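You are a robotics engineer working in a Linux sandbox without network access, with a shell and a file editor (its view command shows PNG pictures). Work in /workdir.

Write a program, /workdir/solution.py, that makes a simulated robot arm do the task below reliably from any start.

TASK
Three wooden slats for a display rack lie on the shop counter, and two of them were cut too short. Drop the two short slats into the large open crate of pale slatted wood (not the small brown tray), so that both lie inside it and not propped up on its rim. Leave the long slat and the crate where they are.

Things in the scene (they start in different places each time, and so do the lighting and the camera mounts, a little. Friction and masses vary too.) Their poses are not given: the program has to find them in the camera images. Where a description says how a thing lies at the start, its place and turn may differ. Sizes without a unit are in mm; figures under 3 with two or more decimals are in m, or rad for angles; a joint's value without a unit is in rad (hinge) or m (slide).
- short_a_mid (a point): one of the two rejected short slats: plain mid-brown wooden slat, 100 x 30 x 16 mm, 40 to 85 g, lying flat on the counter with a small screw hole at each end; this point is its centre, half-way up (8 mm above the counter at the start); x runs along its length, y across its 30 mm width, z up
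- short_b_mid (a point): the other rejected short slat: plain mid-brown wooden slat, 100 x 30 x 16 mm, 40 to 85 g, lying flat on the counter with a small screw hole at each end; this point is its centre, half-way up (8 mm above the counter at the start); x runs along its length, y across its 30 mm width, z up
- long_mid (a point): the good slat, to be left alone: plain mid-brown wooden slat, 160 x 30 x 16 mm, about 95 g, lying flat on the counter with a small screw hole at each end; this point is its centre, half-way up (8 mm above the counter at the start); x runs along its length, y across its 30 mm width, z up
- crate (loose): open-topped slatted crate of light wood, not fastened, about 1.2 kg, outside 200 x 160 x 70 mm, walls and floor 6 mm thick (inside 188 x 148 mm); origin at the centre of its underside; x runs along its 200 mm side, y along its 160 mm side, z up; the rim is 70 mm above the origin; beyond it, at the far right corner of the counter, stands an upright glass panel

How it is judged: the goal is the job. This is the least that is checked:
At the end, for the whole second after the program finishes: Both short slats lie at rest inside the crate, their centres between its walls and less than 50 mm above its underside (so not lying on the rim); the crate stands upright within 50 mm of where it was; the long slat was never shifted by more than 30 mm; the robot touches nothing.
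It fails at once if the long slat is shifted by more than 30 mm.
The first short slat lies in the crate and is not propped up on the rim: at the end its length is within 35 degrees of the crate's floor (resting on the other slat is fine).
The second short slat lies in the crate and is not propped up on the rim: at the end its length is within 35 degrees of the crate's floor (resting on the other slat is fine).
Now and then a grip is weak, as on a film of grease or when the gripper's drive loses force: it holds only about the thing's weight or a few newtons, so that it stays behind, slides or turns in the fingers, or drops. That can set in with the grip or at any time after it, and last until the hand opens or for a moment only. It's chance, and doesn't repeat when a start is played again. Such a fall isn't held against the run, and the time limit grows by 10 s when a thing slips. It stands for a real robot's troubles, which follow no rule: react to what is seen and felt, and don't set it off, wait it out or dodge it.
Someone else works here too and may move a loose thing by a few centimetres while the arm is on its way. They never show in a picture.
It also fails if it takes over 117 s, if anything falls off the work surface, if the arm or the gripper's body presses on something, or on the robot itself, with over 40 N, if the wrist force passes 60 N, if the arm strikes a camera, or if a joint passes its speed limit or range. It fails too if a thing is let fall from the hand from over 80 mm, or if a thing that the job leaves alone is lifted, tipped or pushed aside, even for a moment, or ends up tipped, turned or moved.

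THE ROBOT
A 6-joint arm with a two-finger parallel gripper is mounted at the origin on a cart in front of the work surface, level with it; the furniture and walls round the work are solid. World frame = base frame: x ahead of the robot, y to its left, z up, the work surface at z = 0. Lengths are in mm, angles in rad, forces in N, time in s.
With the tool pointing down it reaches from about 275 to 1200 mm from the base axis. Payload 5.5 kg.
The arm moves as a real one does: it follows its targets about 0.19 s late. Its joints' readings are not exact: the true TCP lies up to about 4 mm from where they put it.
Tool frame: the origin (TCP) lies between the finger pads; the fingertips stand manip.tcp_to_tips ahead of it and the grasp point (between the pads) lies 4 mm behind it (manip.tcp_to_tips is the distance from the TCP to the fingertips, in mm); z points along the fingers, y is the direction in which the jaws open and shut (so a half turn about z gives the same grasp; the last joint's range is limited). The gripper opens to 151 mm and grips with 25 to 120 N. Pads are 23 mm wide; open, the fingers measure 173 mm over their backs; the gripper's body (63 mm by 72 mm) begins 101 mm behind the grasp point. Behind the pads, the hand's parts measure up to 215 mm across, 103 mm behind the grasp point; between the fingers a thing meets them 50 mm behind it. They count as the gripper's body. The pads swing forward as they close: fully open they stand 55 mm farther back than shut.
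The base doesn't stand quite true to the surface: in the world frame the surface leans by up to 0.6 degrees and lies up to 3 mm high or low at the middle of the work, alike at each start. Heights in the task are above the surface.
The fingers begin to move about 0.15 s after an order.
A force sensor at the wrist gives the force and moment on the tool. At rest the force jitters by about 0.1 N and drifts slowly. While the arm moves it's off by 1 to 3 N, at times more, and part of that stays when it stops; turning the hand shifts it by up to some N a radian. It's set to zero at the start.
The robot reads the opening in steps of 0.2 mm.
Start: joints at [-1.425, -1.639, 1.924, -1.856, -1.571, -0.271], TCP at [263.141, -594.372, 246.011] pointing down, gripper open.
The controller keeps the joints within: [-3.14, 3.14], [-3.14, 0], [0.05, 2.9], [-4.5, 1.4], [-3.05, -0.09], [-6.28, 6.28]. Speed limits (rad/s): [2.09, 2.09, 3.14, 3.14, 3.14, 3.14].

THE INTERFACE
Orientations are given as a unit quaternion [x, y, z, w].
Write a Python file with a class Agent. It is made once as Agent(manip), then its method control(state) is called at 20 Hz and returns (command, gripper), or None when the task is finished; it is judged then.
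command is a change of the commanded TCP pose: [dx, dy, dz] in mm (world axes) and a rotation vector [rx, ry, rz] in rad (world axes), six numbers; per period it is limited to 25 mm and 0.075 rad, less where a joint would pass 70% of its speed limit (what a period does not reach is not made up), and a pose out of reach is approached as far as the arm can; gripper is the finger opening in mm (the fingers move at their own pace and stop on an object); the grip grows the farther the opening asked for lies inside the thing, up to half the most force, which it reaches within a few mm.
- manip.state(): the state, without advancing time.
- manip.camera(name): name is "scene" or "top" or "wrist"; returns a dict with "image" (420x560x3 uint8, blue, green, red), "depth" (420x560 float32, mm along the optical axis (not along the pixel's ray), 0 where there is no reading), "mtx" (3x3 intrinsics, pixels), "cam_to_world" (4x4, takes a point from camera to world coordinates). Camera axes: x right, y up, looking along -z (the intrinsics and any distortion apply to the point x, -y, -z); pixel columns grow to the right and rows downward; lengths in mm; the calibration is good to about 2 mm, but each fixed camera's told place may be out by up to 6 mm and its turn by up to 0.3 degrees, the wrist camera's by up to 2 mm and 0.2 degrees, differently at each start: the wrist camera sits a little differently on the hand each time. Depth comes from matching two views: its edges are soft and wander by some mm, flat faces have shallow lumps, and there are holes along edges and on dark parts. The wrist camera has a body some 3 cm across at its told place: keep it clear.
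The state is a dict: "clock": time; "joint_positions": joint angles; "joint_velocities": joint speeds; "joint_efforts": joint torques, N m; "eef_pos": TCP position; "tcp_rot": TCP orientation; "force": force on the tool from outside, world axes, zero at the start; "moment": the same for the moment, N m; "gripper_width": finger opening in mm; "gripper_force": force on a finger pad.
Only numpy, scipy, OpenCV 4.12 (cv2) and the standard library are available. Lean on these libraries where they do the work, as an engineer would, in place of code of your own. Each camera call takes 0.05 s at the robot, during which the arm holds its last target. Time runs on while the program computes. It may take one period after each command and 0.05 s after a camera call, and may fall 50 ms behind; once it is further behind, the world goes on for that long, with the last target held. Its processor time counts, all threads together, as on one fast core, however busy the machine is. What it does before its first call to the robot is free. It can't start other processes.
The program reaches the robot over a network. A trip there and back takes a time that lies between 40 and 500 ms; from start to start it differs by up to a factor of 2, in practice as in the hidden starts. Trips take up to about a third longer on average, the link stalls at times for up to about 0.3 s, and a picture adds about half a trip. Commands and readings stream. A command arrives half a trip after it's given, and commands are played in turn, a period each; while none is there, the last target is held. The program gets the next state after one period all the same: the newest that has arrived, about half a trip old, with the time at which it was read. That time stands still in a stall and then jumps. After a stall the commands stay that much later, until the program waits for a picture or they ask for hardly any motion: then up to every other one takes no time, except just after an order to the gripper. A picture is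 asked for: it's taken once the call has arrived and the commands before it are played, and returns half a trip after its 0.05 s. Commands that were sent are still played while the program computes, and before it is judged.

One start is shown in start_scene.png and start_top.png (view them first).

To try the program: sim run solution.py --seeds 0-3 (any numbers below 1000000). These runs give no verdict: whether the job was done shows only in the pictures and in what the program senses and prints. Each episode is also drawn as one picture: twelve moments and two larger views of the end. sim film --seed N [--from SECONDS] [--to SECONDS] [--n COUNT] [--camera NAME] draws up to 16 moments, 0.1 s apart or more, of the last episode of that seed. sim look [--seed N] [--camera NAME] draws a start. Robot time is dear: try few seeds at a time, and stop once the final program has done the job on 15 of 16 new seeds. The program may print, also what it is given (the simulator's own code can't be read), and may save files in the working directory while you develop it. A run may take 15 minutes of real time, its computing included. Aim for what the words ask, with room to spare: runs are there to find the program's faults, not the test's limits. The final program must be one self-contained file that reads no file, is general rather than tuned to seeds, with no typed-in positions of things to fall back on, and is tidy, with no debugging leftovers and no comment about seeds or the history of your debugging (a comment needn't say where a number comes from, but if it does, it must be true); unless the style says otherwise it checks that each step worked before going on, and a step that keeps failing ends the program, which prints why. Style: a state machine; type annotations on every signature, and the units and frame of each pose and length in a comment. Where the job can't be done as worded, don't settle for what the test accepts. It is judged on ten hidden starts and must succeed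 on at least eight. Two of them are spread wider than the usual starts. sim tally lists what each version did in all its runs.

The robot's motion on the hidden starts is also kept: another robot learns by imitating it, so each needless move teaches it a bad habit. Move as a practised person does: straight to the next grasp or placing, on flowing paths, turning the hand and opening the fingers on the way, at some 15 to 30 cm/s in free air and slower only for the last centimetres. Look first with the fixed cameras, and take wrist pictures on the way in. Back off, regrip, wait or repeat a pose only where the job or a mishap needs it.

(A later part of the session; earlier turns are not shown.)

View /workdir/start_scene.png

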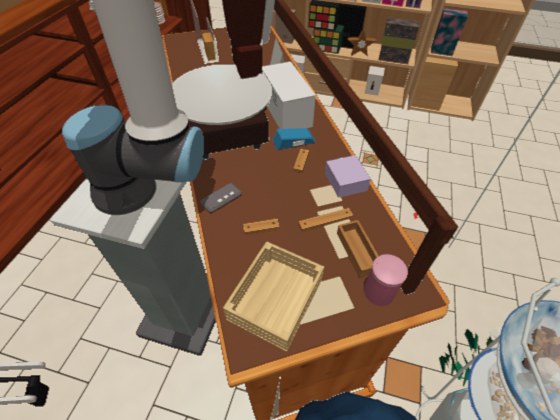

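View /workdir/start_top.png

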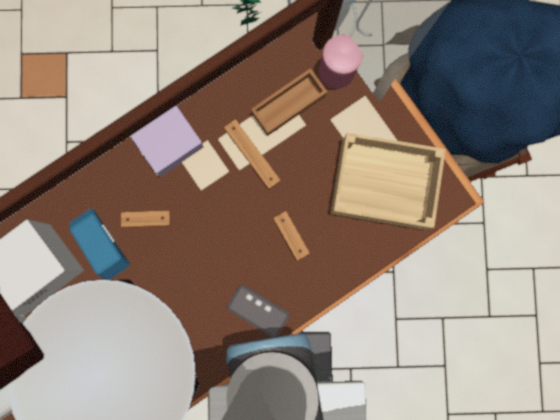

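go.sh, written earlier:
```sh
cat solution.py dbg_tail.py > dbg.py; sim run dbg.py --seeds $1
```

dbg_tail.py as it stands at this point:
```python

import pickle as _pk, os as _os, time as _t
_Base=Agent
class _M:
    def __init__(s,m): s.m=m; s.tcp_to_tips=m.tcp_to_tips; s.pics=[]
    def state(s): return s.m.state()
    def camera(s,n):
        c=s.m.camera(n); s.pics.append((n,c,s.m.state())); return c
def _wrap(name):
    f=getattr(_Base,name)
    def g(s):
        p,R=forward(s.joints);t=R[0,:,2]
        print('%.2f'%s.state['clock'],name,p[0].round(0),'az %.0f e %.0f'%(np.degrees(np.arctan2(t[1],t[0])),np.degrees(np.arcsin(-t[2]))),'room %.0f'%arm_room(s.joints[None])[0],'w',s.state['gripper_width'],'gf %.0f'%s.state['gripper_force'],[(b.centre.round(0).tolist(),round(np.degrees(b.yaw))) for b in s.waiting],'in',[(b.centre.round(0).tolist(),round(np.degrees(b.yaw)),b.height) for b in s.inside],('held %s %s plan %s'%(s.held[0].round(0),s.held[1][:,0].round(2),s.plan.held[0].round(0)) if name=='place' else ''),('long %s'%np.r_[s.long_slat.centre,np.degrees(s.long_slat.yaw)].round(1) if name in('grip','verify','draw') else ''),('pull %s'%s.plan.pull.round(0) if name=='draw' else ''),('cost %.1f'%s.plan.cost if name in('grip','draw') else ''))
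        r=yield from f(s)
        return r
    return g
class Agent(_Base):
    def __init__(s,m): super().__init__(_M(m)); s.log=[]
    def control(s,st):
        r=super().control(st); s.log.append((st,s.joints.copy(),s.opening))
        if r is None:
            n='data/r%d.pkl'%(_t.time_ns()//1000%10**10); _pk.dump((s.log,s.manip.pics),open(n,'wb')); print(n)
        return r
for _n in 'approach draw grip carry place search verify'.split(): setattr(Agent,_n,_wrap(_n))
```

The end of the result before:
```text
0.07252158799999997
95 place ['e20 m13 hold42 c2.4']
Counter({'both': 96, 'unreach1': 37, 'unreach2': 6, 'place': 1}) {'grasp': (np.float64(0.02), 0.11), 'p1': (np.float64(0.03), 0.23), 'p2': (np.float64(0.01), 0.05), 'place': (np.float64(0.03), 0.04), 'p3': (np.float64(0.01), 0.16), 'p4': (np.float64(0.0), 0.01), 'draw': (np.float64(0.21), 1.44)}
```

```bash
cd /workdir; sed -i "s/'w',s.state\['gripper_width'\],/'w %.0f'%s.state['gripper_width'],/" dbg_tail.py; bash go.sh 1000-1001 2>&1 | cut -c1-200; bash go.sh 1005 | cut -c1-200
```

```text
seed 1000: ran (42.32 s, 2.47 s of it while the program computed)
  peaks (forces smoothed over 0.04 s; joint_speed as a share of its limit): {'wrist_N': 23.17, 'joint_speed': 0.33}; upsets: ['short_a was moved 30 mm at 4.3 s']
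  printed:
    1.48 approach [ 263. -595.  246.] az -153 e 90 room 60 w 151 gf 0 [([436.0, 188.0], 43), ([552.0, 154.0], 82)] in []    
    6.47 grip [400. 191.  21.] az 64 e 21 room 1 w 60 gf 0 [([426.0, 214.0], 43), ([552.0, 151.0], 80)] in []  long [430.3  22.6  62.5]  cost 3.3
    7.23 carry [400. 191.  21.] az 64 e 21 room 1 w 33 gf 54 [([426.0, 214.0], 43), ([552.0, 151.0], 80)] in []    
    10.29 place [ 527. -208.  144.] az 50 e 40 room 14 w 32 gf 55 [([552.0, 151.0], 80)] in [] held [-3. 12. 30.] [0.33 0.32 0.89] plan [ 5. -0. 43.]   
    11.90 approach [ 512. -201.   74.] az 50 e 48 room 5 w 48 gf 0 [([552.0, 151.0], 80)] in [([532.0, -195.0], 30, 22.0)]    
    15.82 draw [526. 100.  36.] az 45 e 12 room 1 w 0 gf 0 [([552.0, 151.0], 80)] in [([532.0, -195.0], 30, 22.0)]  long [429.   21.6  61.5] pull [-33.  23.  -0.] cost 17.5
    19.07 approach [493. 123.  33.] az 45 e 12 room 1 w 0 gf 4 [([522.0, 172.0], 77)] in [([532.0, -195.0], 30, 22.0)]    
    22.05 draw [493. 122.  36.] az 50 e 15 room 4 w 0 gf 0 [([522.0, 171.0], 75)] in [([532.0, -195.0], 30, 22.0)]  long [429.   21.6  61.5] pull [-49.   9.  -0.] cost 13.2
    25.48 approach [444. 130.  33.] az 50 e 15 room 1 w 0 gf 3 [([475.0, 178.0], 72)] in [([532.0, -195.0], 30, 22.0)]    
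    28.22 draw [458. 135.  36.] az 56 e 15 room 11 w 13 gf 0 [([479.0, 176.0], 67)] in [([532.0, -195.0], 30, 22.0)]  long [429.   21.6  61.5] pull [-41.  29.  -0.] cost 10.8
    31.53 approach [417. 163.  33.] az 56 e 15 room 0 w 0 gf 4 [([440.0, 203.0], 63)] in [([532.0, -195.0], 30, 22.0)]    
    33.84 grip [422. 163.  21.] az 60 e 23 room 3 w 60 gf 0 [([440.0, 203.0], 66)] in [([532.0, -195.0], 30, 22.0)]  long [429.   21.6  61.5]  cost 4.2
    34.60 carry [422. 163.  21.] az 60 e 23 room 3 w 28 gf 42 [([440.0, 203.0], 66)] in [([532.0, -195.0], 30, 22.0)]    
    37.49 place [ 496. -172.  152.] az 30 e 48 room 24 w 26 gf 60 [] in [([532.0, -195.0], 30, 22.0)] held [ 4. -4. 41.] [ 0.41 -0.1   0.91] plan [ 8. -0. 46.]   
    39.32 verify [ 513. -160.   74.] az 20 e 48 room 14 w 34 gf 0 [] in [([532.0, -195.0], 30, 22.0), ([541.0, -146.0], 26, 22.0)]  long [429.   21.6  61.5]  
    Done: both short slats lie in the crate.
    data/r3304893353.pkl
seed 1001: ran (34.29 s, 3.33 s of it while the program computed)
  peaks (forces smoothed over 0.04 s; joint_speed as a share of its limit): {'wrist_N': 19.93, 'joint_speed': 0.35}; upsets: ['short_a was moved 31 mm at 4.8 s']
  printed:
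    1.66 approach [ 263. -595.  246.] az -149 e 90 room 60 w 151 gf 0 [([565.0, 62.0], 39), ([465.0, 41.0], 106)] in []    
    5.8 s: seen from close by, the slat is out of safe reach.
    6.42 approach [472.  21.  69.] az 38 e 25 room 19 w 60 gf 0 [([484.0, 71.0], 106), ([568.0, 66.0], 37)] in []    
    10.12 draw [487.  30.  38.] az 42 e 27 room 27 w 5 gf 0 [([484.0, 70.0], 105), ([568.0, 66.0], 37)] in []  long [473.7 222.  112. ] pull [-43. -25.   0.] cost 9.8
    13.62 approach [444.   5.  36.] az 42 e 27 room 29 w 0 gf 4 [([443.0, 45.0], 102), ([568.0, 66.0], 37)] in []    
    16.11 grip [452.  43.  22.] az 62 e 25 room 8 w 100 gf 0 [([444.0, 47.0], 104), ([569.0, 67.0], 37)] in []  long [474.2 222.7 111.9]  cost 3.4
    17.22 carry [452.  43.  22.] az 62 e 25 room 8 w 27 gf 61 [([444.0, 47.0], 104), ([569.0, 67.0], 37)] in []    
    19.95 place [ 480. -233.  145.] az 60 e 48 room 12 w 27 gf 60 [([569.0, 67.0], 37)] in [] held [-3.  2. 22.] [0.44 0.03 0.9 ] plan [ 2. -0. 31.]   
    21.73 approach [ 522. -235.   64.] az 50 e 48 room 7 w 43 gf 0 [([569.0, 67.0], 37)] in [([532.0, -226.0], 48, 22.0)]    
    25.76 grip [542.  46.  21.] az 38 e 20 room 6 w 60 gf 0 [([569.0, 66.0], 37)] in [([532.0, -226.0], 48, 22.0)]  long [474.3 220.3 111.5]  cost 3.0
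    26.62 carry [542.  46.  21.] az 38 e 20 room 6 w 27 gf 60 [([569.0, 66.0], 37)] in [([532.0, -226.0], 48, 22.0)]    
    29.41 place [ 484. -219.  151.] az 60 e 48 room 8 w 27 gf 60 [] in [([532.0, -226.0], 48, 22.0)] held [-0.  1. 32.] [ 0.37 -0.04  0.93] plan [ 2.  0. 35.]   
    31.13 verify [ 482. -224.   72.] az 60 e 48 room 11 w 32 gf 0 [] in [([532.0, -226.0], 48, 22.0), ([493.0, -206.0], 63, 22.0)]  long [474.3 220.3 111.5]  
    Done: both short slats lie in the crate.
    data/r3303420418.pkl
seed 1000 drawn, picture: /workdir/pics/film_28_1000.png
seed 1001 drawn, picture: /workdir/pics/film_28_1001.png
2 run
seed 1005: stopped at 8.22 s: the arm or the gripper's body pressed on something with over 40 N (gripper body on crate_c2) (8.22 s, 1.35 s of it while the program computed)
  peaks (forces smoothed over 0.04 s; joint_speed as a share of its limit): {'wrist_N': 45.02, 'joint_speed': 0.44}
  printed:
    1.82 approach [ 263. -595.  246.] az -131 e 90 room 60 w 151 gf 0 [([527.0, -19.0], 76), ([511.0, 255.0], 78)] in []    
    7.65 draw [507. -25.  50.] az 36 e 21 room 49 w 50 gf 0 [([535.0, -14.0], 76), ([519.0, 261.0], 78)] in []  long [447.8  77.9  77. ] pull [-49.   9.  -0.] cost 10.0
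seed 1005 drawn, picture: /workdir/pics/film_29_1005.png
1 run
```

```bash
cd /workdir && wc -l solution.py && sed -n 1,520p solution.py
```

```bash
cd /workdir && sed -n 520,960p solution.py
```

```bash
cd /workdir && sed -n 960,1400p solution.py; cat go.sh; sim tally
```

View /workdir/pics/film_29_1005.png

```text
1383 solution.py
"""Put the two short slats into the crate.

The scale on the counter stands in the sweep of the arm's shoulder housing, so the base cannot
turn to face the slats. The arm therefore keeps its base short of the scale and reaches sideways
with a slanted hand, gripping each slat as near to its middle as it can. A slat that cannot be
reached safely that way is left where it is, and the program says so.

Lengths are in mm, angles in rad, forces in N, times in s. "World" is the base frame. A "height"
is measured from the counter's surface. The tool frame has z along the fingers, y along the jaws'
travel and x towards the wrist camera.
"""
from __future__ import annotations

from collections.abc import Callable, Generator, Sequence
from dataclasses import dataclass, replace
from enum import Enum, auto
from functools import lru_cache
from typing import Any

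import cv2
import numpy as np
from scipy.interpolate import BSpline
from scipy.optimize import least_squares
from scipy.signal import lfilter
from scipy.spatial.transform import Rotation

Array = np.ndarray
PERIOD = 0.05  # s

# Things, mm.
SHORT, LONG, SLAT_WIDTH, SLAT_THICKNESS = 100.0, 160.0, 30.0, 16.0
HOLE_INSET = 12.0  # from a slat's end to its screw hole
CRATE_HALF = np.array([100.0, 80.0])  # outside, along the crate's x and y
CRATE_HEIGHT, CRATE_WALL, CRATE_POST = 70.0, 6.0, 20.0

# Arm links, mm; TOOL runs from the crossing of the last two joint axes to the TCP.
SHOULDER_Z, UPPER_ARM, FOREARM, WRIST_SIDE, WRIST_LINK, TOOL = 180.7, 612.7, 571.55, 174.15, 119.85, 385.0
JOINT_LOW = np.array([-2.2, -2.3, 0.3, -4.3, -2.9, -6.0])
JOINT_HIGH = np.array([3.0, -0.3, 2.89, 1.2, -0.2, 6.0])
# The housing meets the scale's pan at a base angle of about -1.16 with the upper arm upright, and
# a little later when it leans forward (found by touch). The stop keeps about 4 mm from the pan.
BASE_STOP, BASE_STOP_PER_LEAN = -1.173, 0.028
PAD_HALF, PAD_THICKNESS, FINGER_LINK = 11.5, 11.0, 80.0  # mm
WRIST_CAMERA = np.array([[0, 0.9426, 0.3338, 89.9], [1, 0, 0, 25.3],  # camera to tool frame, mm
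                         [0, 0.3338, -0.9426, -210.2], [0, 0, 0, 1]])

# Motion.
FREE_SPEED, CLOSE_SPEED, ACCELERATION = 270.0, 40.0, 600.0  # mm/s, mm/s, mm/s^2
TURN_SPEED, JOINT_SPEED = 1.2, 1.1  # rad/s
FINGER_SPEED = 150.0  # mm/s
SERVO_LAG = 0.17  # s
BUMP_FORCE, GRIP_BUMP_FORCE = 14.0, 38.0  # N at the wrist; closing the slanted fingers itself presses down

# Drawing a slat nearer.
LOOK_OPENING = 70.0  # mm; the wrist camera sees the slat between the fingers
TOUCH_GAP, TOUCH_LEAD = 3.0, 1.1  # mm: where feeling for the slat starts, and how far the target may run ahead
TOUCH_FORCE, PRESS_FORCE, PRESS_STIFFNESS = 2.5, 14.0, 40.0  # N, N, N/mm
DRAW_SPEED = 70.0  # mm/s
PULL_STEP = 10.0  # mm
# How much a drawn slat swings in behind the contact (0 to 1): least, likely and most.
TRAILING_TWO_TIPS, TRAILING_ONE_TIP = (0.0, 0.1, 0.5), (0.4, 0.9, 1.2)
DRAW_COST = 5.0  # of a draw, on the scale of the grasps' costs

MAX_TRIES = 4
TIME_LIMIT = 105.0  # s

# The part of the world that is mapped: corner (x, y), cell size in mm, and cells along x and y.
MAP_CORNER, CELL, MAP_SHAPE = np.array([-60.0, -620.0]), 2.5, (360, 500)
TALL = 660.0  # mm, taken as the height of things that rise out of the pictures
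UP = np.array([0.0, 0.0, 1.0])


# ---------------------------------------------------------------- geometry

def heading(angle: Array | float) -> Array:
    """Unit vectors (..., 2) in the world's xy plane."""
    return np.stack([np.cos(angle), np.sin(angle)], -1)


def left_of(vector: Array) -> Array:
    """Plane vectors (..., 2) turned a quarter turn anticlockwise."""
    return np.stack([-vector[..., 1], vector[..., 0]], -1)


def wrap_axis(angle: Array | float) -> Array:
    """The angle of an undirected line, in [-pi/2, pi/2)."""
    return (angle + np.pi / 2) % np.pi - np.pi / 2


def lattice(*axes: Sequence[float] | Array) -> Array:
    """Every combination of the given values, one to a row."""
    return np.stack([g.ravel() for g in np.meshgrid(*axes, indexing="ij")], -1).astype(float)


def lay_out(local: Array, centre: Array, yaw: Array) -> Array:
    """Plane points (k, 2) of a thing's frame in world xy (n, k, 2), for n poses of the thing."""
    along = heading(yaw)[:, None]
    return centre[:, None] + local[:, :1] * along + local[:, 1:] * left_of(along)


@dataclass(frozen=True)
class Box:
    """A slat or the crate, standing on a level face."""
    centre: Array  # world xy, mm
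    yaw: float  # of its length, about world z
    length: float  # mm
    width: float  # mm
    height: float  # mm

    def to_local(self, xy: Array) -> Array:
        """World xy (..., 2) in the box's frame."""
        along = heading(self.yaw)
        return (xy - self.centre) @ np.stack([along, left_of(along)], 1)

    def to_world(self, local: Array) -> Array:
        """Plane points (k, 2) of the box's frame in world xy."""
        return lay_out(local, self.centre[None], np.array([self.yaw]))[0]

    def gap(self, xy: Array) -> Array:
        """How far world points (..., 2) lie outside the outline, mm; negative inside."""
        return (np.abs(self.to_local(xy)) - [self.length / 2, self.width / 2]).max(-1)

    def outline(self, grown: float = 0.0) -> Array:
        """The corners in world xy, with every side moved out by `grown` mm."""
        half = np.array([self.length, self.width]) / 2 + grown
        return self.to_world(np.array([[1, 1], [-1, 1], [-1, -1], [1, -1]]) * half)

    def overlaps(self, other: Box) -> bool:
        """Whether both lie the same way on much the same ground."""
        spine = self.to_world(lattice(np.linspace(-0.45, 0.45, 10) * self.length, [0]))
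        return bool((other.gap(spine) < 0).sum() >= 2 and abs(wrap_axis(self.yaw - other.yaw)) < 0.5)


# ---------------------------------------------------------------- kinematics

def arm_axes(base_angle: Array) -> tuple[Array, Array]:
    """World unit vectors (n, 3): where the arm faces, and to the left of that."""
    facing = heading(base_angle)
    return np.pad(facing, ((0, 0), (0, 1))), np.pad(left_of(facing), ((0, 0), (0, 1)))


def pitched(facing: Array, angle: Array) -> Array:
    """`facing` (n, 3) pitched downwards by `angle` (n)."""
    return facing * np.cos(angle)[:, None] - UP * np.sin(angle)[:, None]


def forward(joints: Array) -> tuple[Array, Array]:
    """World TCP positions (n, 3) and tool rotations (n, 3, 3) for joint angles (n, 6)."""
    q = np.atleast_2d(joints)
    facing, side = arm_axes(q[:, 0])
    pitch = q[:, 1:4].sum(1) + np.pi / 2
    link = pitched(facing, pitch)
    z = side * np.cos(q[:, 4:5]) - pitched(facing, pitch + np.pi / 2) * np.sin(q[:, 4:5])
    x = link * np.cos(q[:, 5:6]) + np.cross(z, link) * np.sin(q[:, 5:6])
    position = (UP * SHOULDER_Z + UPPER_ARM * pitched(facing, q[:, 1])
                + FOREARM * pitched(facing, q[:, 1] + q[:, 2])
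                + WRIST_SIDE * side + WRIST_LINK * link + TOOL * z)
    return position, np.stack([x, np.cross(z, x), z], -1)


def inverse(position: Array, rotation: Array) -> Array:
    """Joint angles (n, 6) for world TCP poses, on the controller's branch; NaN where out of reach."""
    x, z = rotation[:, :, 0], rotation[:, :, 2]
    centre = position - TOOL * z
    with np.errstate(invalid="ignore"):
        base = (np.arctan2(centre[:, 1], centre[:, 0])
                - np.arcsin(WRIST_SIDE / np.hypot(centre[:, 0], centre[:, 1])))
        facing, side = arm_axes(base)
        pitch = np.arctan2(-(z * facing).sum(1), -z[:, 2])
        link = pitched(facing, pitch)
        wrist = centre - WRIST_LINK * link
        out, up = (wrist * facing).sum(1), wrist[:, 2] - SHOULDER_Z
        elbow = np.arccos((out**2 + up**2 - UPPER_ARM**2 - FOREARM**2) / (2 * UPPER_ARM * FOREARM))
        lift = -np.arctan2(up, out) - np.arctan2(FOREARM * np.sin(elbow), UPPER_ARM + FOREARM * np.cos(elbow))
        spin = np.arctan2((x * np.cross(z, link)).sum(1), (x * link).sum(1))
        return np.stack([base, lift, elbow, pitch - np.pi / 2 - lift - elbow,
                         -np.arccos((z * side).sum(1)), (spin - 1.0) % (2 * np.pi) + 1.0 - 2 * np.pi], -1)


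def slanted_hand(azimuth: Array, slope: Array) -> Array:
    """Tool rotations (n, 3, 3): fingers towards `azimuth`, `slope` below level, jaws level, camera on top."""
    facing, _ = arm_axes(azimuth)
    x, z = pitched(facing, slope - np.pi / 2), pitched(facing, slope)
    return np.stack([x, np.cross(z, x), z], -1)


def base_stop(joints: Array) -> Array:
    """The greatest base angle that keeps the shoulder housing off the scale, for joints (..., 6)."""
    return BASE_STOP + BASE_STOP_PER_LEAN * (joints[..., 1] + np.pi / 2)


def arm_room(joints: Array) -> Array:
    """Room (n, mm) left before the arm meets itself, the scale or a joint limit; negative if it does."""
    q = joints
    # Plane vectors are (outwards, up) from the shoulder axis; sideways is measured from the base axis.
    upper, fore, link = heading(-q[:, 1]), heading(-q[:, 1] - q[:, 2]), heading(-q[:, 1:4].sum(1) - np.pi / 2)
    wrist = UPPER_ARM * upper + FOREARM * fore

    def off_upper_arm(point: Array) -> Array:
        foot = np.clip((point * upper).sum(1), 0, UPPER_ARM)
        return np.linalg.norm(point - foot[:, None] * upper, axis=1) - (81 - 16 * foot / UPPER_ARM)

    rooms = [(base_stop(q) - q[:, 0]) * 240.0,
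             np.minimum(q - JOINT_LOW, JOINT_HIGH - q).min(1) * FOREARM]
    for along, across in lattice([-58, 0, 60, 120], [-44, 44]):  # the wrist's housings
        rooms.append(off_upper_arm(wrist + along * link + across * left_of(link)))
    for back in (0, 40, 80, 120):  # the forearm against the shoulder's column
        rooms.append(np.linalg.norm(np.maximum(wrist - back * fore - [76, 100], 0), axis=1) - 53)
    # The flange, the hand and the camera against the shoulder housing; axes are (outwards, up, sideways).
    z = np.c_[left_of(link) * np.sin(q[:, 4:5]), np.cos(q[:, 4])]
    square = np.c_[left_of(link) * np.cos(q[:, 4:5]), -np.sin(q[:, 4])]
    x = np.pad(link, ((0, 0), (0, 1))) * np.cos(q[:, 5:6]) - square * np.sin(q[:, 5:6])
    centre = np.c_[wrist + WRIST_LINK * link, np.full(len(q), WRIST_SIDE)]
    for along, above, radius in ((80, 0, 48), (110, 0, 48), (145, 0, 42), (175, 0, 42), (205, 0, 42),
                                 (240, 0, 42), (175, 90, 40)):
        point = centre + along * z + above * x
        outside = np.maximum([off_upper_arm(point[:, :2]), point[:, 2] - 268], 0)
        rooms.append(np.hypot(*outside) - radius)
    return np.nan_to_num(np.min(rooms, 0), nan=-1e3)


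def tip_setback(opening: Array | float) -> Array:
    """How far (mm) the fingertips stand behind their shut place at a given opening (mm)."""
    return FINGER_LINK - np.sqrt(FINGER_LINK**2 - (1.0 + 0.5 * np.asarray(opening))**2)


@lru_cache
def hand_points(opening: float, tips: float) -> Array:
    """Tool-frame points (k, 3) on the underside of the hand and wrist; `tips` is TCP to shut fingertips."""
    jaw, tip = opening / 2, tips - float(tip_setback(opening))
    parts = [lattice([-PAD_HALF], [jaw, jaw + PAD_THICKNESS / 2, jaw + PAD_THICKNESS], tip - np.array([0, 9, 18, 28, 38])),
             lattice([0, PAD_HALF], [jaw, jaw + PAD_THICKNESS], [tip]),
             lattice([-13.5], [jaw + 6, jaw + 14, jaw + 21], tip - np.array([46, 55]))]
    for share in np.linspace(0, 1, 9):  # the outer links, from the fingers to the body
        inner = (1 - share) * (jaw + 13) + share * 12
        parts.append(lattice([-20.5], inner + np.array([0, 10, 20]), [(1 - share) * (tip - 60) - share * 135]))
    finger = np.vstack(parts)
    around = np.radians(np.arange(-90, 91, 22.5))
    wrist = [np.stack([-47 * np.cos(around), 47 * np.sin(around), np.full(len(around), z)], -1)
             for z in np.arange(-270.0, -451.0, -30.0)]
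    body = lattice([-32], np.linspace(-37, 37, 6), np.linspace(-105, -250, 10))
    return np.vstack([finger, finger * [1, -1, 1], body, *wrist])


def in_sight(points: Array, opening: float, tips: float) -> Array:
    """Which tool-frame points (..., 3) the wrist camera sees past the hand."""
    jaw, tip = opening / 2, tips - float(tip_setback(opening))
    rays = points - WRIST_CAMERA[:3, 3]
    local = rays @ WRIST_CAMERA[:3, :3]
    seen = (np.abs(local[..., :2]) < -local[..., 2:] * [0.58, 0.44]).all(-1)
    for x in (20.5, PAD_HALF, 0, -PAD_HALF):
        share = (x - WRIST_CAMERA[0, 3]) / np.minimum(rays[..., 0], -1e-3)
        _, y, z = np.moveaxis(WRIST_CAMERA[:3, 3] + share[..., None] * rays, -1, 0)
        inner = np.interp(z, [-121, -120, tip - 42, tip - 30], [0, 8, jaw + 5, jaw])
        outer = np.interp(z, [-135, tip - 60, tip - 40], [34, jaw + 33, jaw + PAD_THICKNESS])
        seen &= ~((share < 1) & (z < tip - 55 * (x > PAD_HALF)) & (np.abs(y) >= inner) & (np.abs(y) < outer))
    return seen


def slat_points(centre: Array, axes: Array) -> Array:
    """Points (k, 3) on a short slat's long edges, in the frame that its centre and axes (3, 3) are given in."""
    local = lattice(np.linspace(-0.5, 0.5, 11) * SHORT, np.array([-0.5, 0.5]) * SLAT_WIDTH,
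                    np.array([-0.5, 0.5]) * SLAT_THICKNESS)
    return centre + local @ axes.T


def to_world(points: Array, position: Array, rotation: Array) -> Array:
    """Tool-frame points (k, 3) in the world (n, k, 3), for n TCP poses."""
    return position[:, None] + points @ rotation.transpose(0, 2, 1)


# ---------------------------------------------------------------- pictures

class View:
    """One camera picture, with a world point and a height for every pixel."""

    def __init__(self, shot: dict[str, Array], crate: Box | None) -> None:
        depth, self.intrinsics, self.pose = shot["depth"], shot["mtx"], shot["cam_to_world"]
        (fx, _, cx), (_, fy, cy) = self.intrinsics[:2]
        row, column = np.indices(depth.shape, dtype=np.float32)
        local = np.stack([(column - cx) / fx * depth, (cy - row) / fy * depth, -depth], -1)
        self.points = (local @ self.pose[:3, :3].T + self.pose[:3, 3]).astype(np.float32)  # world, mm
        self.valid = depth > 0
        square = np.ones((3, 3), np.uint8)
        spread = cv2.dilate(depth, square) - cv2.erode(np.where(self.valid, depth, 1e5), square)
        self.smooth = self.valid & (spread < 0.03 * depth)  # not smeared across an edge
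        self.surface = self.fit_surface(crate)  # world z = (x, y, 1) . surface
        raw = self.points[..., 2] - self.points[..., :2] @ self.surface[:2] - self.surface[2]
        self.height = np.where(self.valid, raw, -1e3).astype(np.float32)
        self.colour = np.log(cv2.GaussianBlur(shot["image"].astype(np.float32), (0, 0), 0.6) + 8.0)
        self.warmth = self.colour[..., 2] - self.colour[..., 0]  # log red over blue; high on wood
        self.pixel = float(np.median(depth[self.valid & (np.abs(raw) < 25)])) / fx  # mm on the counter

    def fit_surface(self, crate: Box | None) -> Array:
        """The plane of the counter as this camera sees it."""
        points = self.points[::4, ::4][self.smooth[::4, ::4]].astype(float)
        points = points[np.abs(points[:, 2]) < 25]
        if crate is not None:
            points = points[crate.gap(points[:, :2]) > 15]
        if len(points) < 100:
            raise Failure("a camera does not see the counter")
        terms = np.c_[points[:, :2], np.ones(len(points))]
        plane = np.array([0.0, 0.0, np.percentile(points[:, 2], 40)])
        for band in (8.0, 5.0, 4.0, 3.0):
            near = np.abs(points[:, 2] - terms @ plane) < band
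            plane = np.linalg.lstsq(terms[near], points[near, 2], rcond=None)[0]
        return plane

    def homography(self, height: float) -> Array:
        """Takes world (x, y, 1) at the given height to pixels."""
        plane = np.array([[1, 0, 0], [0, 1, 0], self.surface + [0, 0, height], [0, 0, 1]])
        return self.intrinsics @ np.diag([1, -1, -1]) @ np.linalg.inv(self.pose)[:3] @ plane

    def sample(self, layers: Array, xy: Array, height: float) -> Array:
        """Picture `layers` read where world points (n, k, 2) at the given height appear; 0 outside."""
        pixels = cv2.perspectiveTransform(xy.astype(np.float32), self.homography(height))
        return cv2.remap(layers, pixels, None, cv2.INTER_LINEAR)


class SlatFinder:
    """Finds slats whose top face lies at a given height, by their height, edges and screw holes."""
    STEP = 4.0  # mm, of the coarse search
    GOOD = 0.62  # least score of a slat

    def __init__(self, view: View, top: float, width: float) -> None:
        self.view, self.top, self.width = view, top, width
        height = cv2.medianBlur(view.height, 5)
        wood = np.clip((view.warmth - 0.3) / 0.2, 0, 1)
        self.face = (np.clip(1.4 - np.abs(height - top) / 7.0, 0, 1) * wood).astype(np.float32)
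        self.lower = np.clip((top - 3.0 - height) / 6.0, 0, 1).astype(np.float32)
        self.seen = ((height > -100) & (height < top + 30)).astype(np.float32)
        self.shape = np.dstack([self.face, self.lower, self.seen])
        self.paint = np.dstack([view.colour, self.seen])

    def candidates(self, length: float, allowed: Callable[[Array], Array], count: int) -> list[Array]:
        """Rough world poses (x, y, yaw) of ridges of a slat's size, where `allowed` (world xy) holds."""
        size = (np.array(MAP_SHAPE) * CELL / self.STEP).astype(int)
        grid = MAP_CORNER + self.STEP * np.indices(size).transpose(1, 2, 0)
        face, _, seen = self.view.sample(self.shape, grid, self.top).transpose(2, 0, 1)
        face = face * allowed(grid)
        rows, columns = np.nonzero(face > 0.6)
        if len(rows) == 0:
            return []
        crop = np.s_[max(rows.min() - 8, 0):rows.max() + 9, max(columns.min() - 8, 0):columns.max() + 9]
        ridge, grid = (face + 0.3 * (1 - seen))[crop].astype(np.float32), grid[crop]
        reach = int(length / 2 / self.STEP) + 3
        offsets = self.STEP * (np.indices((2 * reach + 1,) * 2).transpose(1, 2, 0) - reach)
        yaws, responses = np.arange(0, np.pi, np.pi / 18), []
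        for yaw in yaws:
            gap = Box(np.zeros(2), yaw, length, self.width, 0).gap(offsets)
            inside, border = gap < -2, (gap > 4) & (gap < 12)
            kernel = (inside / inside.sum() - border / border.sum()).astype(np.float32)
            responses.append(cv2.filter2D(ridge, -1, kernel, borderType=cv2.BORDER_CONSTANT))
        best, which = np.max(responses, 0), np.argmax(responses, 0)
        poses = []
        while len(poses) < count and best.max() > 0.35:
            cell = np.unravel_index(best.argmax(), best.shape)
            poses.append(np.r_[grid[cell], yaws[which[cell]]])
            cv2.circle(best, (int(cell[1]), int(cell[0])), 6, 0.0, -1)
        return poses

    def score(self, poses: Array, length: float, straddle: float) -> Array:
        """How well world poses (n, 3) fit, 0 to 1; colours are compared `straddle` mm either side of edges."""
        half = np.array([length, self.width]) / 2
        sides = lattice(np.linspace(-0.85, 0.85, 10), [-1, 1]) * half
        ends = lattice([-1, 1], np.linspace(-0.6, 0.6, 4)) * half
        rim = np.vstack([sides, ends])
        normal = np.vstack([np.sign(sides) * [0, 1], np.sign(ends) * [1, 0]])
        holes = lattice([HOLE_INSET - half[0], half[0] - HOLE_INSET], [0])
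        inner = lattice(np.linspace(-0.88, 0.88, 10), [-0.4, 0.4]) * half

        def read(layers: Array, local: Array) -> Array:
            return self.view.sample(layers, lay_out(local, poses[:, :2], poses[:, 2]), self.top)

        def merit(value: Array, seen: Array) -> Array:
            return np.where(seen > 0.99, value, 0.45)

        within, without = read(self.paint, rim - straddle * normal), read(self.paint, rim + straddle * normal)
        contrast = np.linalg.norm((within - without)[..., :3], axis=-1)
        edge = merit(np.tanh(contrast / 0.6), np.minimum(within[..., 3], without[..., 3]))
        hole, beside = read(self.paint, holes), read(self.paint, holes - 9 * np.sign(holes))
        dark = merit(np.tanh(np.maximum(beside[..., 2] - hole[..., 2], 0) / 0.4),
                     np.minimum(hole[..., 3], beside[..., 3]))
        on, off = read(self.shape, inner), read(self.shape, rim + 14 * normal)
        count = len(sides)
        end_edges = edge[:, count:].reshape(-1, 2, 4).mean(2)
        return (0.24 * edge[:, :count].mean(1) + 0.1 * end_edges.mean(1) + 0.08 * end_edges.min(1)
                + 0.16 * dark.mean(1) + 0.28 * merit(on[..., 0], on[..., 2]).mean(1)
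                + 0.14 * merit(off[..., 1], off[..., 2]).mean(1))

    def refine(self, pose: Array, length: float) -> tuple[float, Box]:
        """The best fit near a rough world pose, and its score."""
        fine = max(1.2, 1.3 * self.view.pixel)
        for along, across, turn, straddle in ((np.arange(-12, 13, 4), np.arange(-6, 7, 3), 0.06, 4.0),
                                              (np.arange(-3, 4, 1.5), np.arange(-2, 3, 1), 0.025, max(fine, 2.2)),
                                              ([-0.7, 0, 0.7], [-0.5, 0, 0.5], 0.008, fine)):
            steps = lattice(along, across, turn * np.arange(-2, 3))
            poses = np.c_[lay_out(steps[:, :2], pose[None, :2], pose[2:])[0], pose[2] + steps[:, 2]]
            pose = poses[self.score(poses, length, straddle).argmax()]
        return (float(self.score(pose[None], length, max(fine, 2.5))[0]),
                Box(pose[:2], float(pose[2]), length, self.width, self.top))

    def find(self, length: float, allowed: Callable[[Array], Array], count: int = 12) -> list[tuple[float, Box]]:
        """Up to `count` scored slats of the given length, best first; they may overlap."""
        fits = [self.refine(pose, length) for pose in self.candidates(length, allowed, count)]
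        return sorted((fit for fit in fits if fit[0] > self.GOOD), key=lambda fit: -fit[0])


def distinct(fits: list[tuple[float, Box]]) -> list[Box]:
    """The boxes that no better scored one overlaps, best first."""
    kept: list[Box] = []
    for _, box in sorted(fits, key=lambda fit: -fit[0]):
        if not any(box.overlaps(other) for other in kept):
            kept.append(box)
    return kept


def find_crate(view: View, expected: Box | None) -> Box | None:
    """The crate, from the upper half of its walls. Near an `expected` pose, a part of them is enough."""
    walls = view.valid & (view.height > 42) & (view.height < CRATE_HEIGHT + 8) & (view.warmth > 0.3)
    xy = view.points[walls][:, :2].astype(float)
    if expected is not None:
        xy = view.points[walls & view.smooth][:, :2].astype(float)
        xy = xy[expected.gap(xy) < 60]
    step, middle = 5.0, CRATE_HALF - CRATE_WALL / 2
    cells = np.unique(np.rint(xy / step).astype(int), axis=0)
    if len(cells) < 60:
        return None
    corner = cells.min(0) - 25
    plan = np.zeros(cells.max(0) - corner + 26, np.float32)
    plan[tuple((cells - corner).T)] = 1
    offsets = step * (np.indices((55, 55)).transpose(1, 2, 0) - 27)
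    yaws = np.arange(0, np.pi, 0.1) if expected is None else expected.yaw + np.linspace(-0.4, 0.4, 11)
    responses = []
    for yaw in yaws:
        gap = Box(np.zeros(2), yaw, *(2 * middle), 0).gap(offsets)
        kernel = (np.abs(gap) < 6) - 0.3 * (gap < -20)
        responses.append(cv2.filter2D(plan, -1, kernel.astype(np.float32), borderType=cv2.BORDER_CONSTANT))
    if expected is not None:
        centres = step * (corner + np.indices(plan.shape).transpose(1, 2, 0))
        responses -= 0.25 * np.linalg.norm(centres - expected.centre, axis=-1)
    which, *cell = np.unravel_index(np.argmax(responses), np.shape(responses))
    rough = np.r_[(corner + cell) * step, yaws[which]]

    def off_walls(pose: Array, points: Array) -> Array:
        return Box(pose[:2], pose[2], *(2 * middle), 0).gap(points)

    def misfit(pose: Array) -> Array:
        return np.r_[off_walls(pose, near), 0.3 * (pose - rough)[:2]]

    near = cells[np.abs(off_walls(rough, cells * step)) < 15] * step
    pose = least_squares(misfit, rough, loss="soft_l1", f_scale=3.0).x
    crate = Box(pose[:2], float(pose[2]), *(2 * CRATE_HALF), CRATE_HEIGHT)
    local = crate.to_local(near[np.abs(off_walls(pose, near)) < 7]) / middle
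    sectors = np.unique(np.floor(np.arctan2(local[:, 1], local[:, 0]) / np.radians(10)))
    return crate if len(sectors) >= (26 if expected is None else 12) else None


def find_on_counter(view: View, crate: Box) -> list[Box]:
    """All slats that lie flat outside the crate, the surest first."""
    finder = SlatFinder(view, SLAT_THICKNESS, SLAT_WIDTH)
    return distinct([fit for length in (SHORT, LONG) for fit in finder.find(length, lambda xy: crate.gap(xy) > 3)])


def find_again(view: View, slats: Sequence[Box], crate: Box) -> list[Box | None]:
    """Where each of `slats` (the long one first) lies now, if it is seen within some centimetres."""
    found: list[Box | None] = []
    finders: dict[float, SlatFinder] = {}
    for slat in slats:
        if slat.width not in finders:
            finders[slat.width] = SlatFinder(view, slat.height, slat.width)
        taken = [box for box in found if box is not None]
        fits = finders[slat.width].find(slat.length, lambda xy: (slat.gap(xy) < 60) & (crate.gap(xy) > -10), 4)
        ranked = []
        for score, box in fits:
            moved = np.linalg.norm(box.centre - slat.centre)
            # A box that lies just where another slat lay is that slat, or a part of it.
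            another = any(box.overlaps(other) and other.gap(box.centre) < 0 and moved > 25
                          for other in slats if other is not slat)
            if moved < 75 and not another and not any(box.overlaps(other) for other in taken):
                ranked.append((score - moved / 500, box))
        found.append(max(ranked, key=lambda fit: fit[0])[1] if ranked else None)
    return found


def find_in_crate(view: View, crate: Box, wanted: int) -> list[Box]:
    """Short slats that lie in the crate: flat on its floor or, failing that, stacked or on edge."""
    fits: list[tuple[float, Box]] = []
    for top, width in ((SLAT_THICKNESS, SLAT_WIDTH), (1.6 * SLAT_THICKNESS, SLAT_WIDTH),
                       (2 * SLAT_THICKNESS, SLAT_WIDTH), (SLAT_WIDTH, SLAT_THICKNESS)):
        found = SlatFinder(view, CRATE_WALL + top, width).find(SHORT, lambda xy: crate.gap(xy) < -CRATE_WALL - 3)
        fits += [fit for fit in found if crate.gap(fit[1].outline()).max() < 0]
        if len(distinct(fits)) >= wanted:
            break
    return distinct(fits)


def on_arm(points: Array, joints: Array) -> Array:
    """Which world points (k, 3) lie on or right beside the arm or the hand."""
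    q = joints[None]
    facing, side = (axis[0] for axis in arm_axes(q[:, 0]))
    tcp, rotation = (part[0] for part in forward(q))
    shoulder = UP * SHOULDER_Z
    elbow = shoulder + UPPER_ARM * pitched(facing[None], q[:, 1])[0]
    wrist = elbow + FOREARM * pitched(facing[None], q[:, 1] + q[:, 2])[0]
    centre = tcp - TOOL * rotation[:, 2]
    result = np.zeros(len(points), bool)
    for start, end, radius in ((np.zeros(3), shoulder + 40 * UP, 125), (shoulder, shoulder + 205 * side, 120),
                               (shoulder + 176 * side, elbow + 176 * side, 125),
                               (elbow + 40 * side, wrist + 40 * side, 120),
                               (wrist + WRIST_SIDE * side, centre, 120), (centre, tcp, 135)):
        share = np.clip((points - start) @ (end - start) / np.sum((end - start)**2), 0, 1)
        result |= np.linalg.norm(points - start - share[:, None] * (end - start), axis=1) < radius
    return result


def to_cells(xy: Array) -> tuple[Array, Array]:
    """Map rows and columns of world xy (..., 2); points beyond the map fall on its border."""
    cell = ((xy - MAP_CORNER) / CELL + 0.5).astype(np.int32)
    return np.clip(cell[..., 0], 0, MAP_SHAPE[0] - 1), np.clip(cell[..., 1], 0, MAP_SHAPE[1] - 1)
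```

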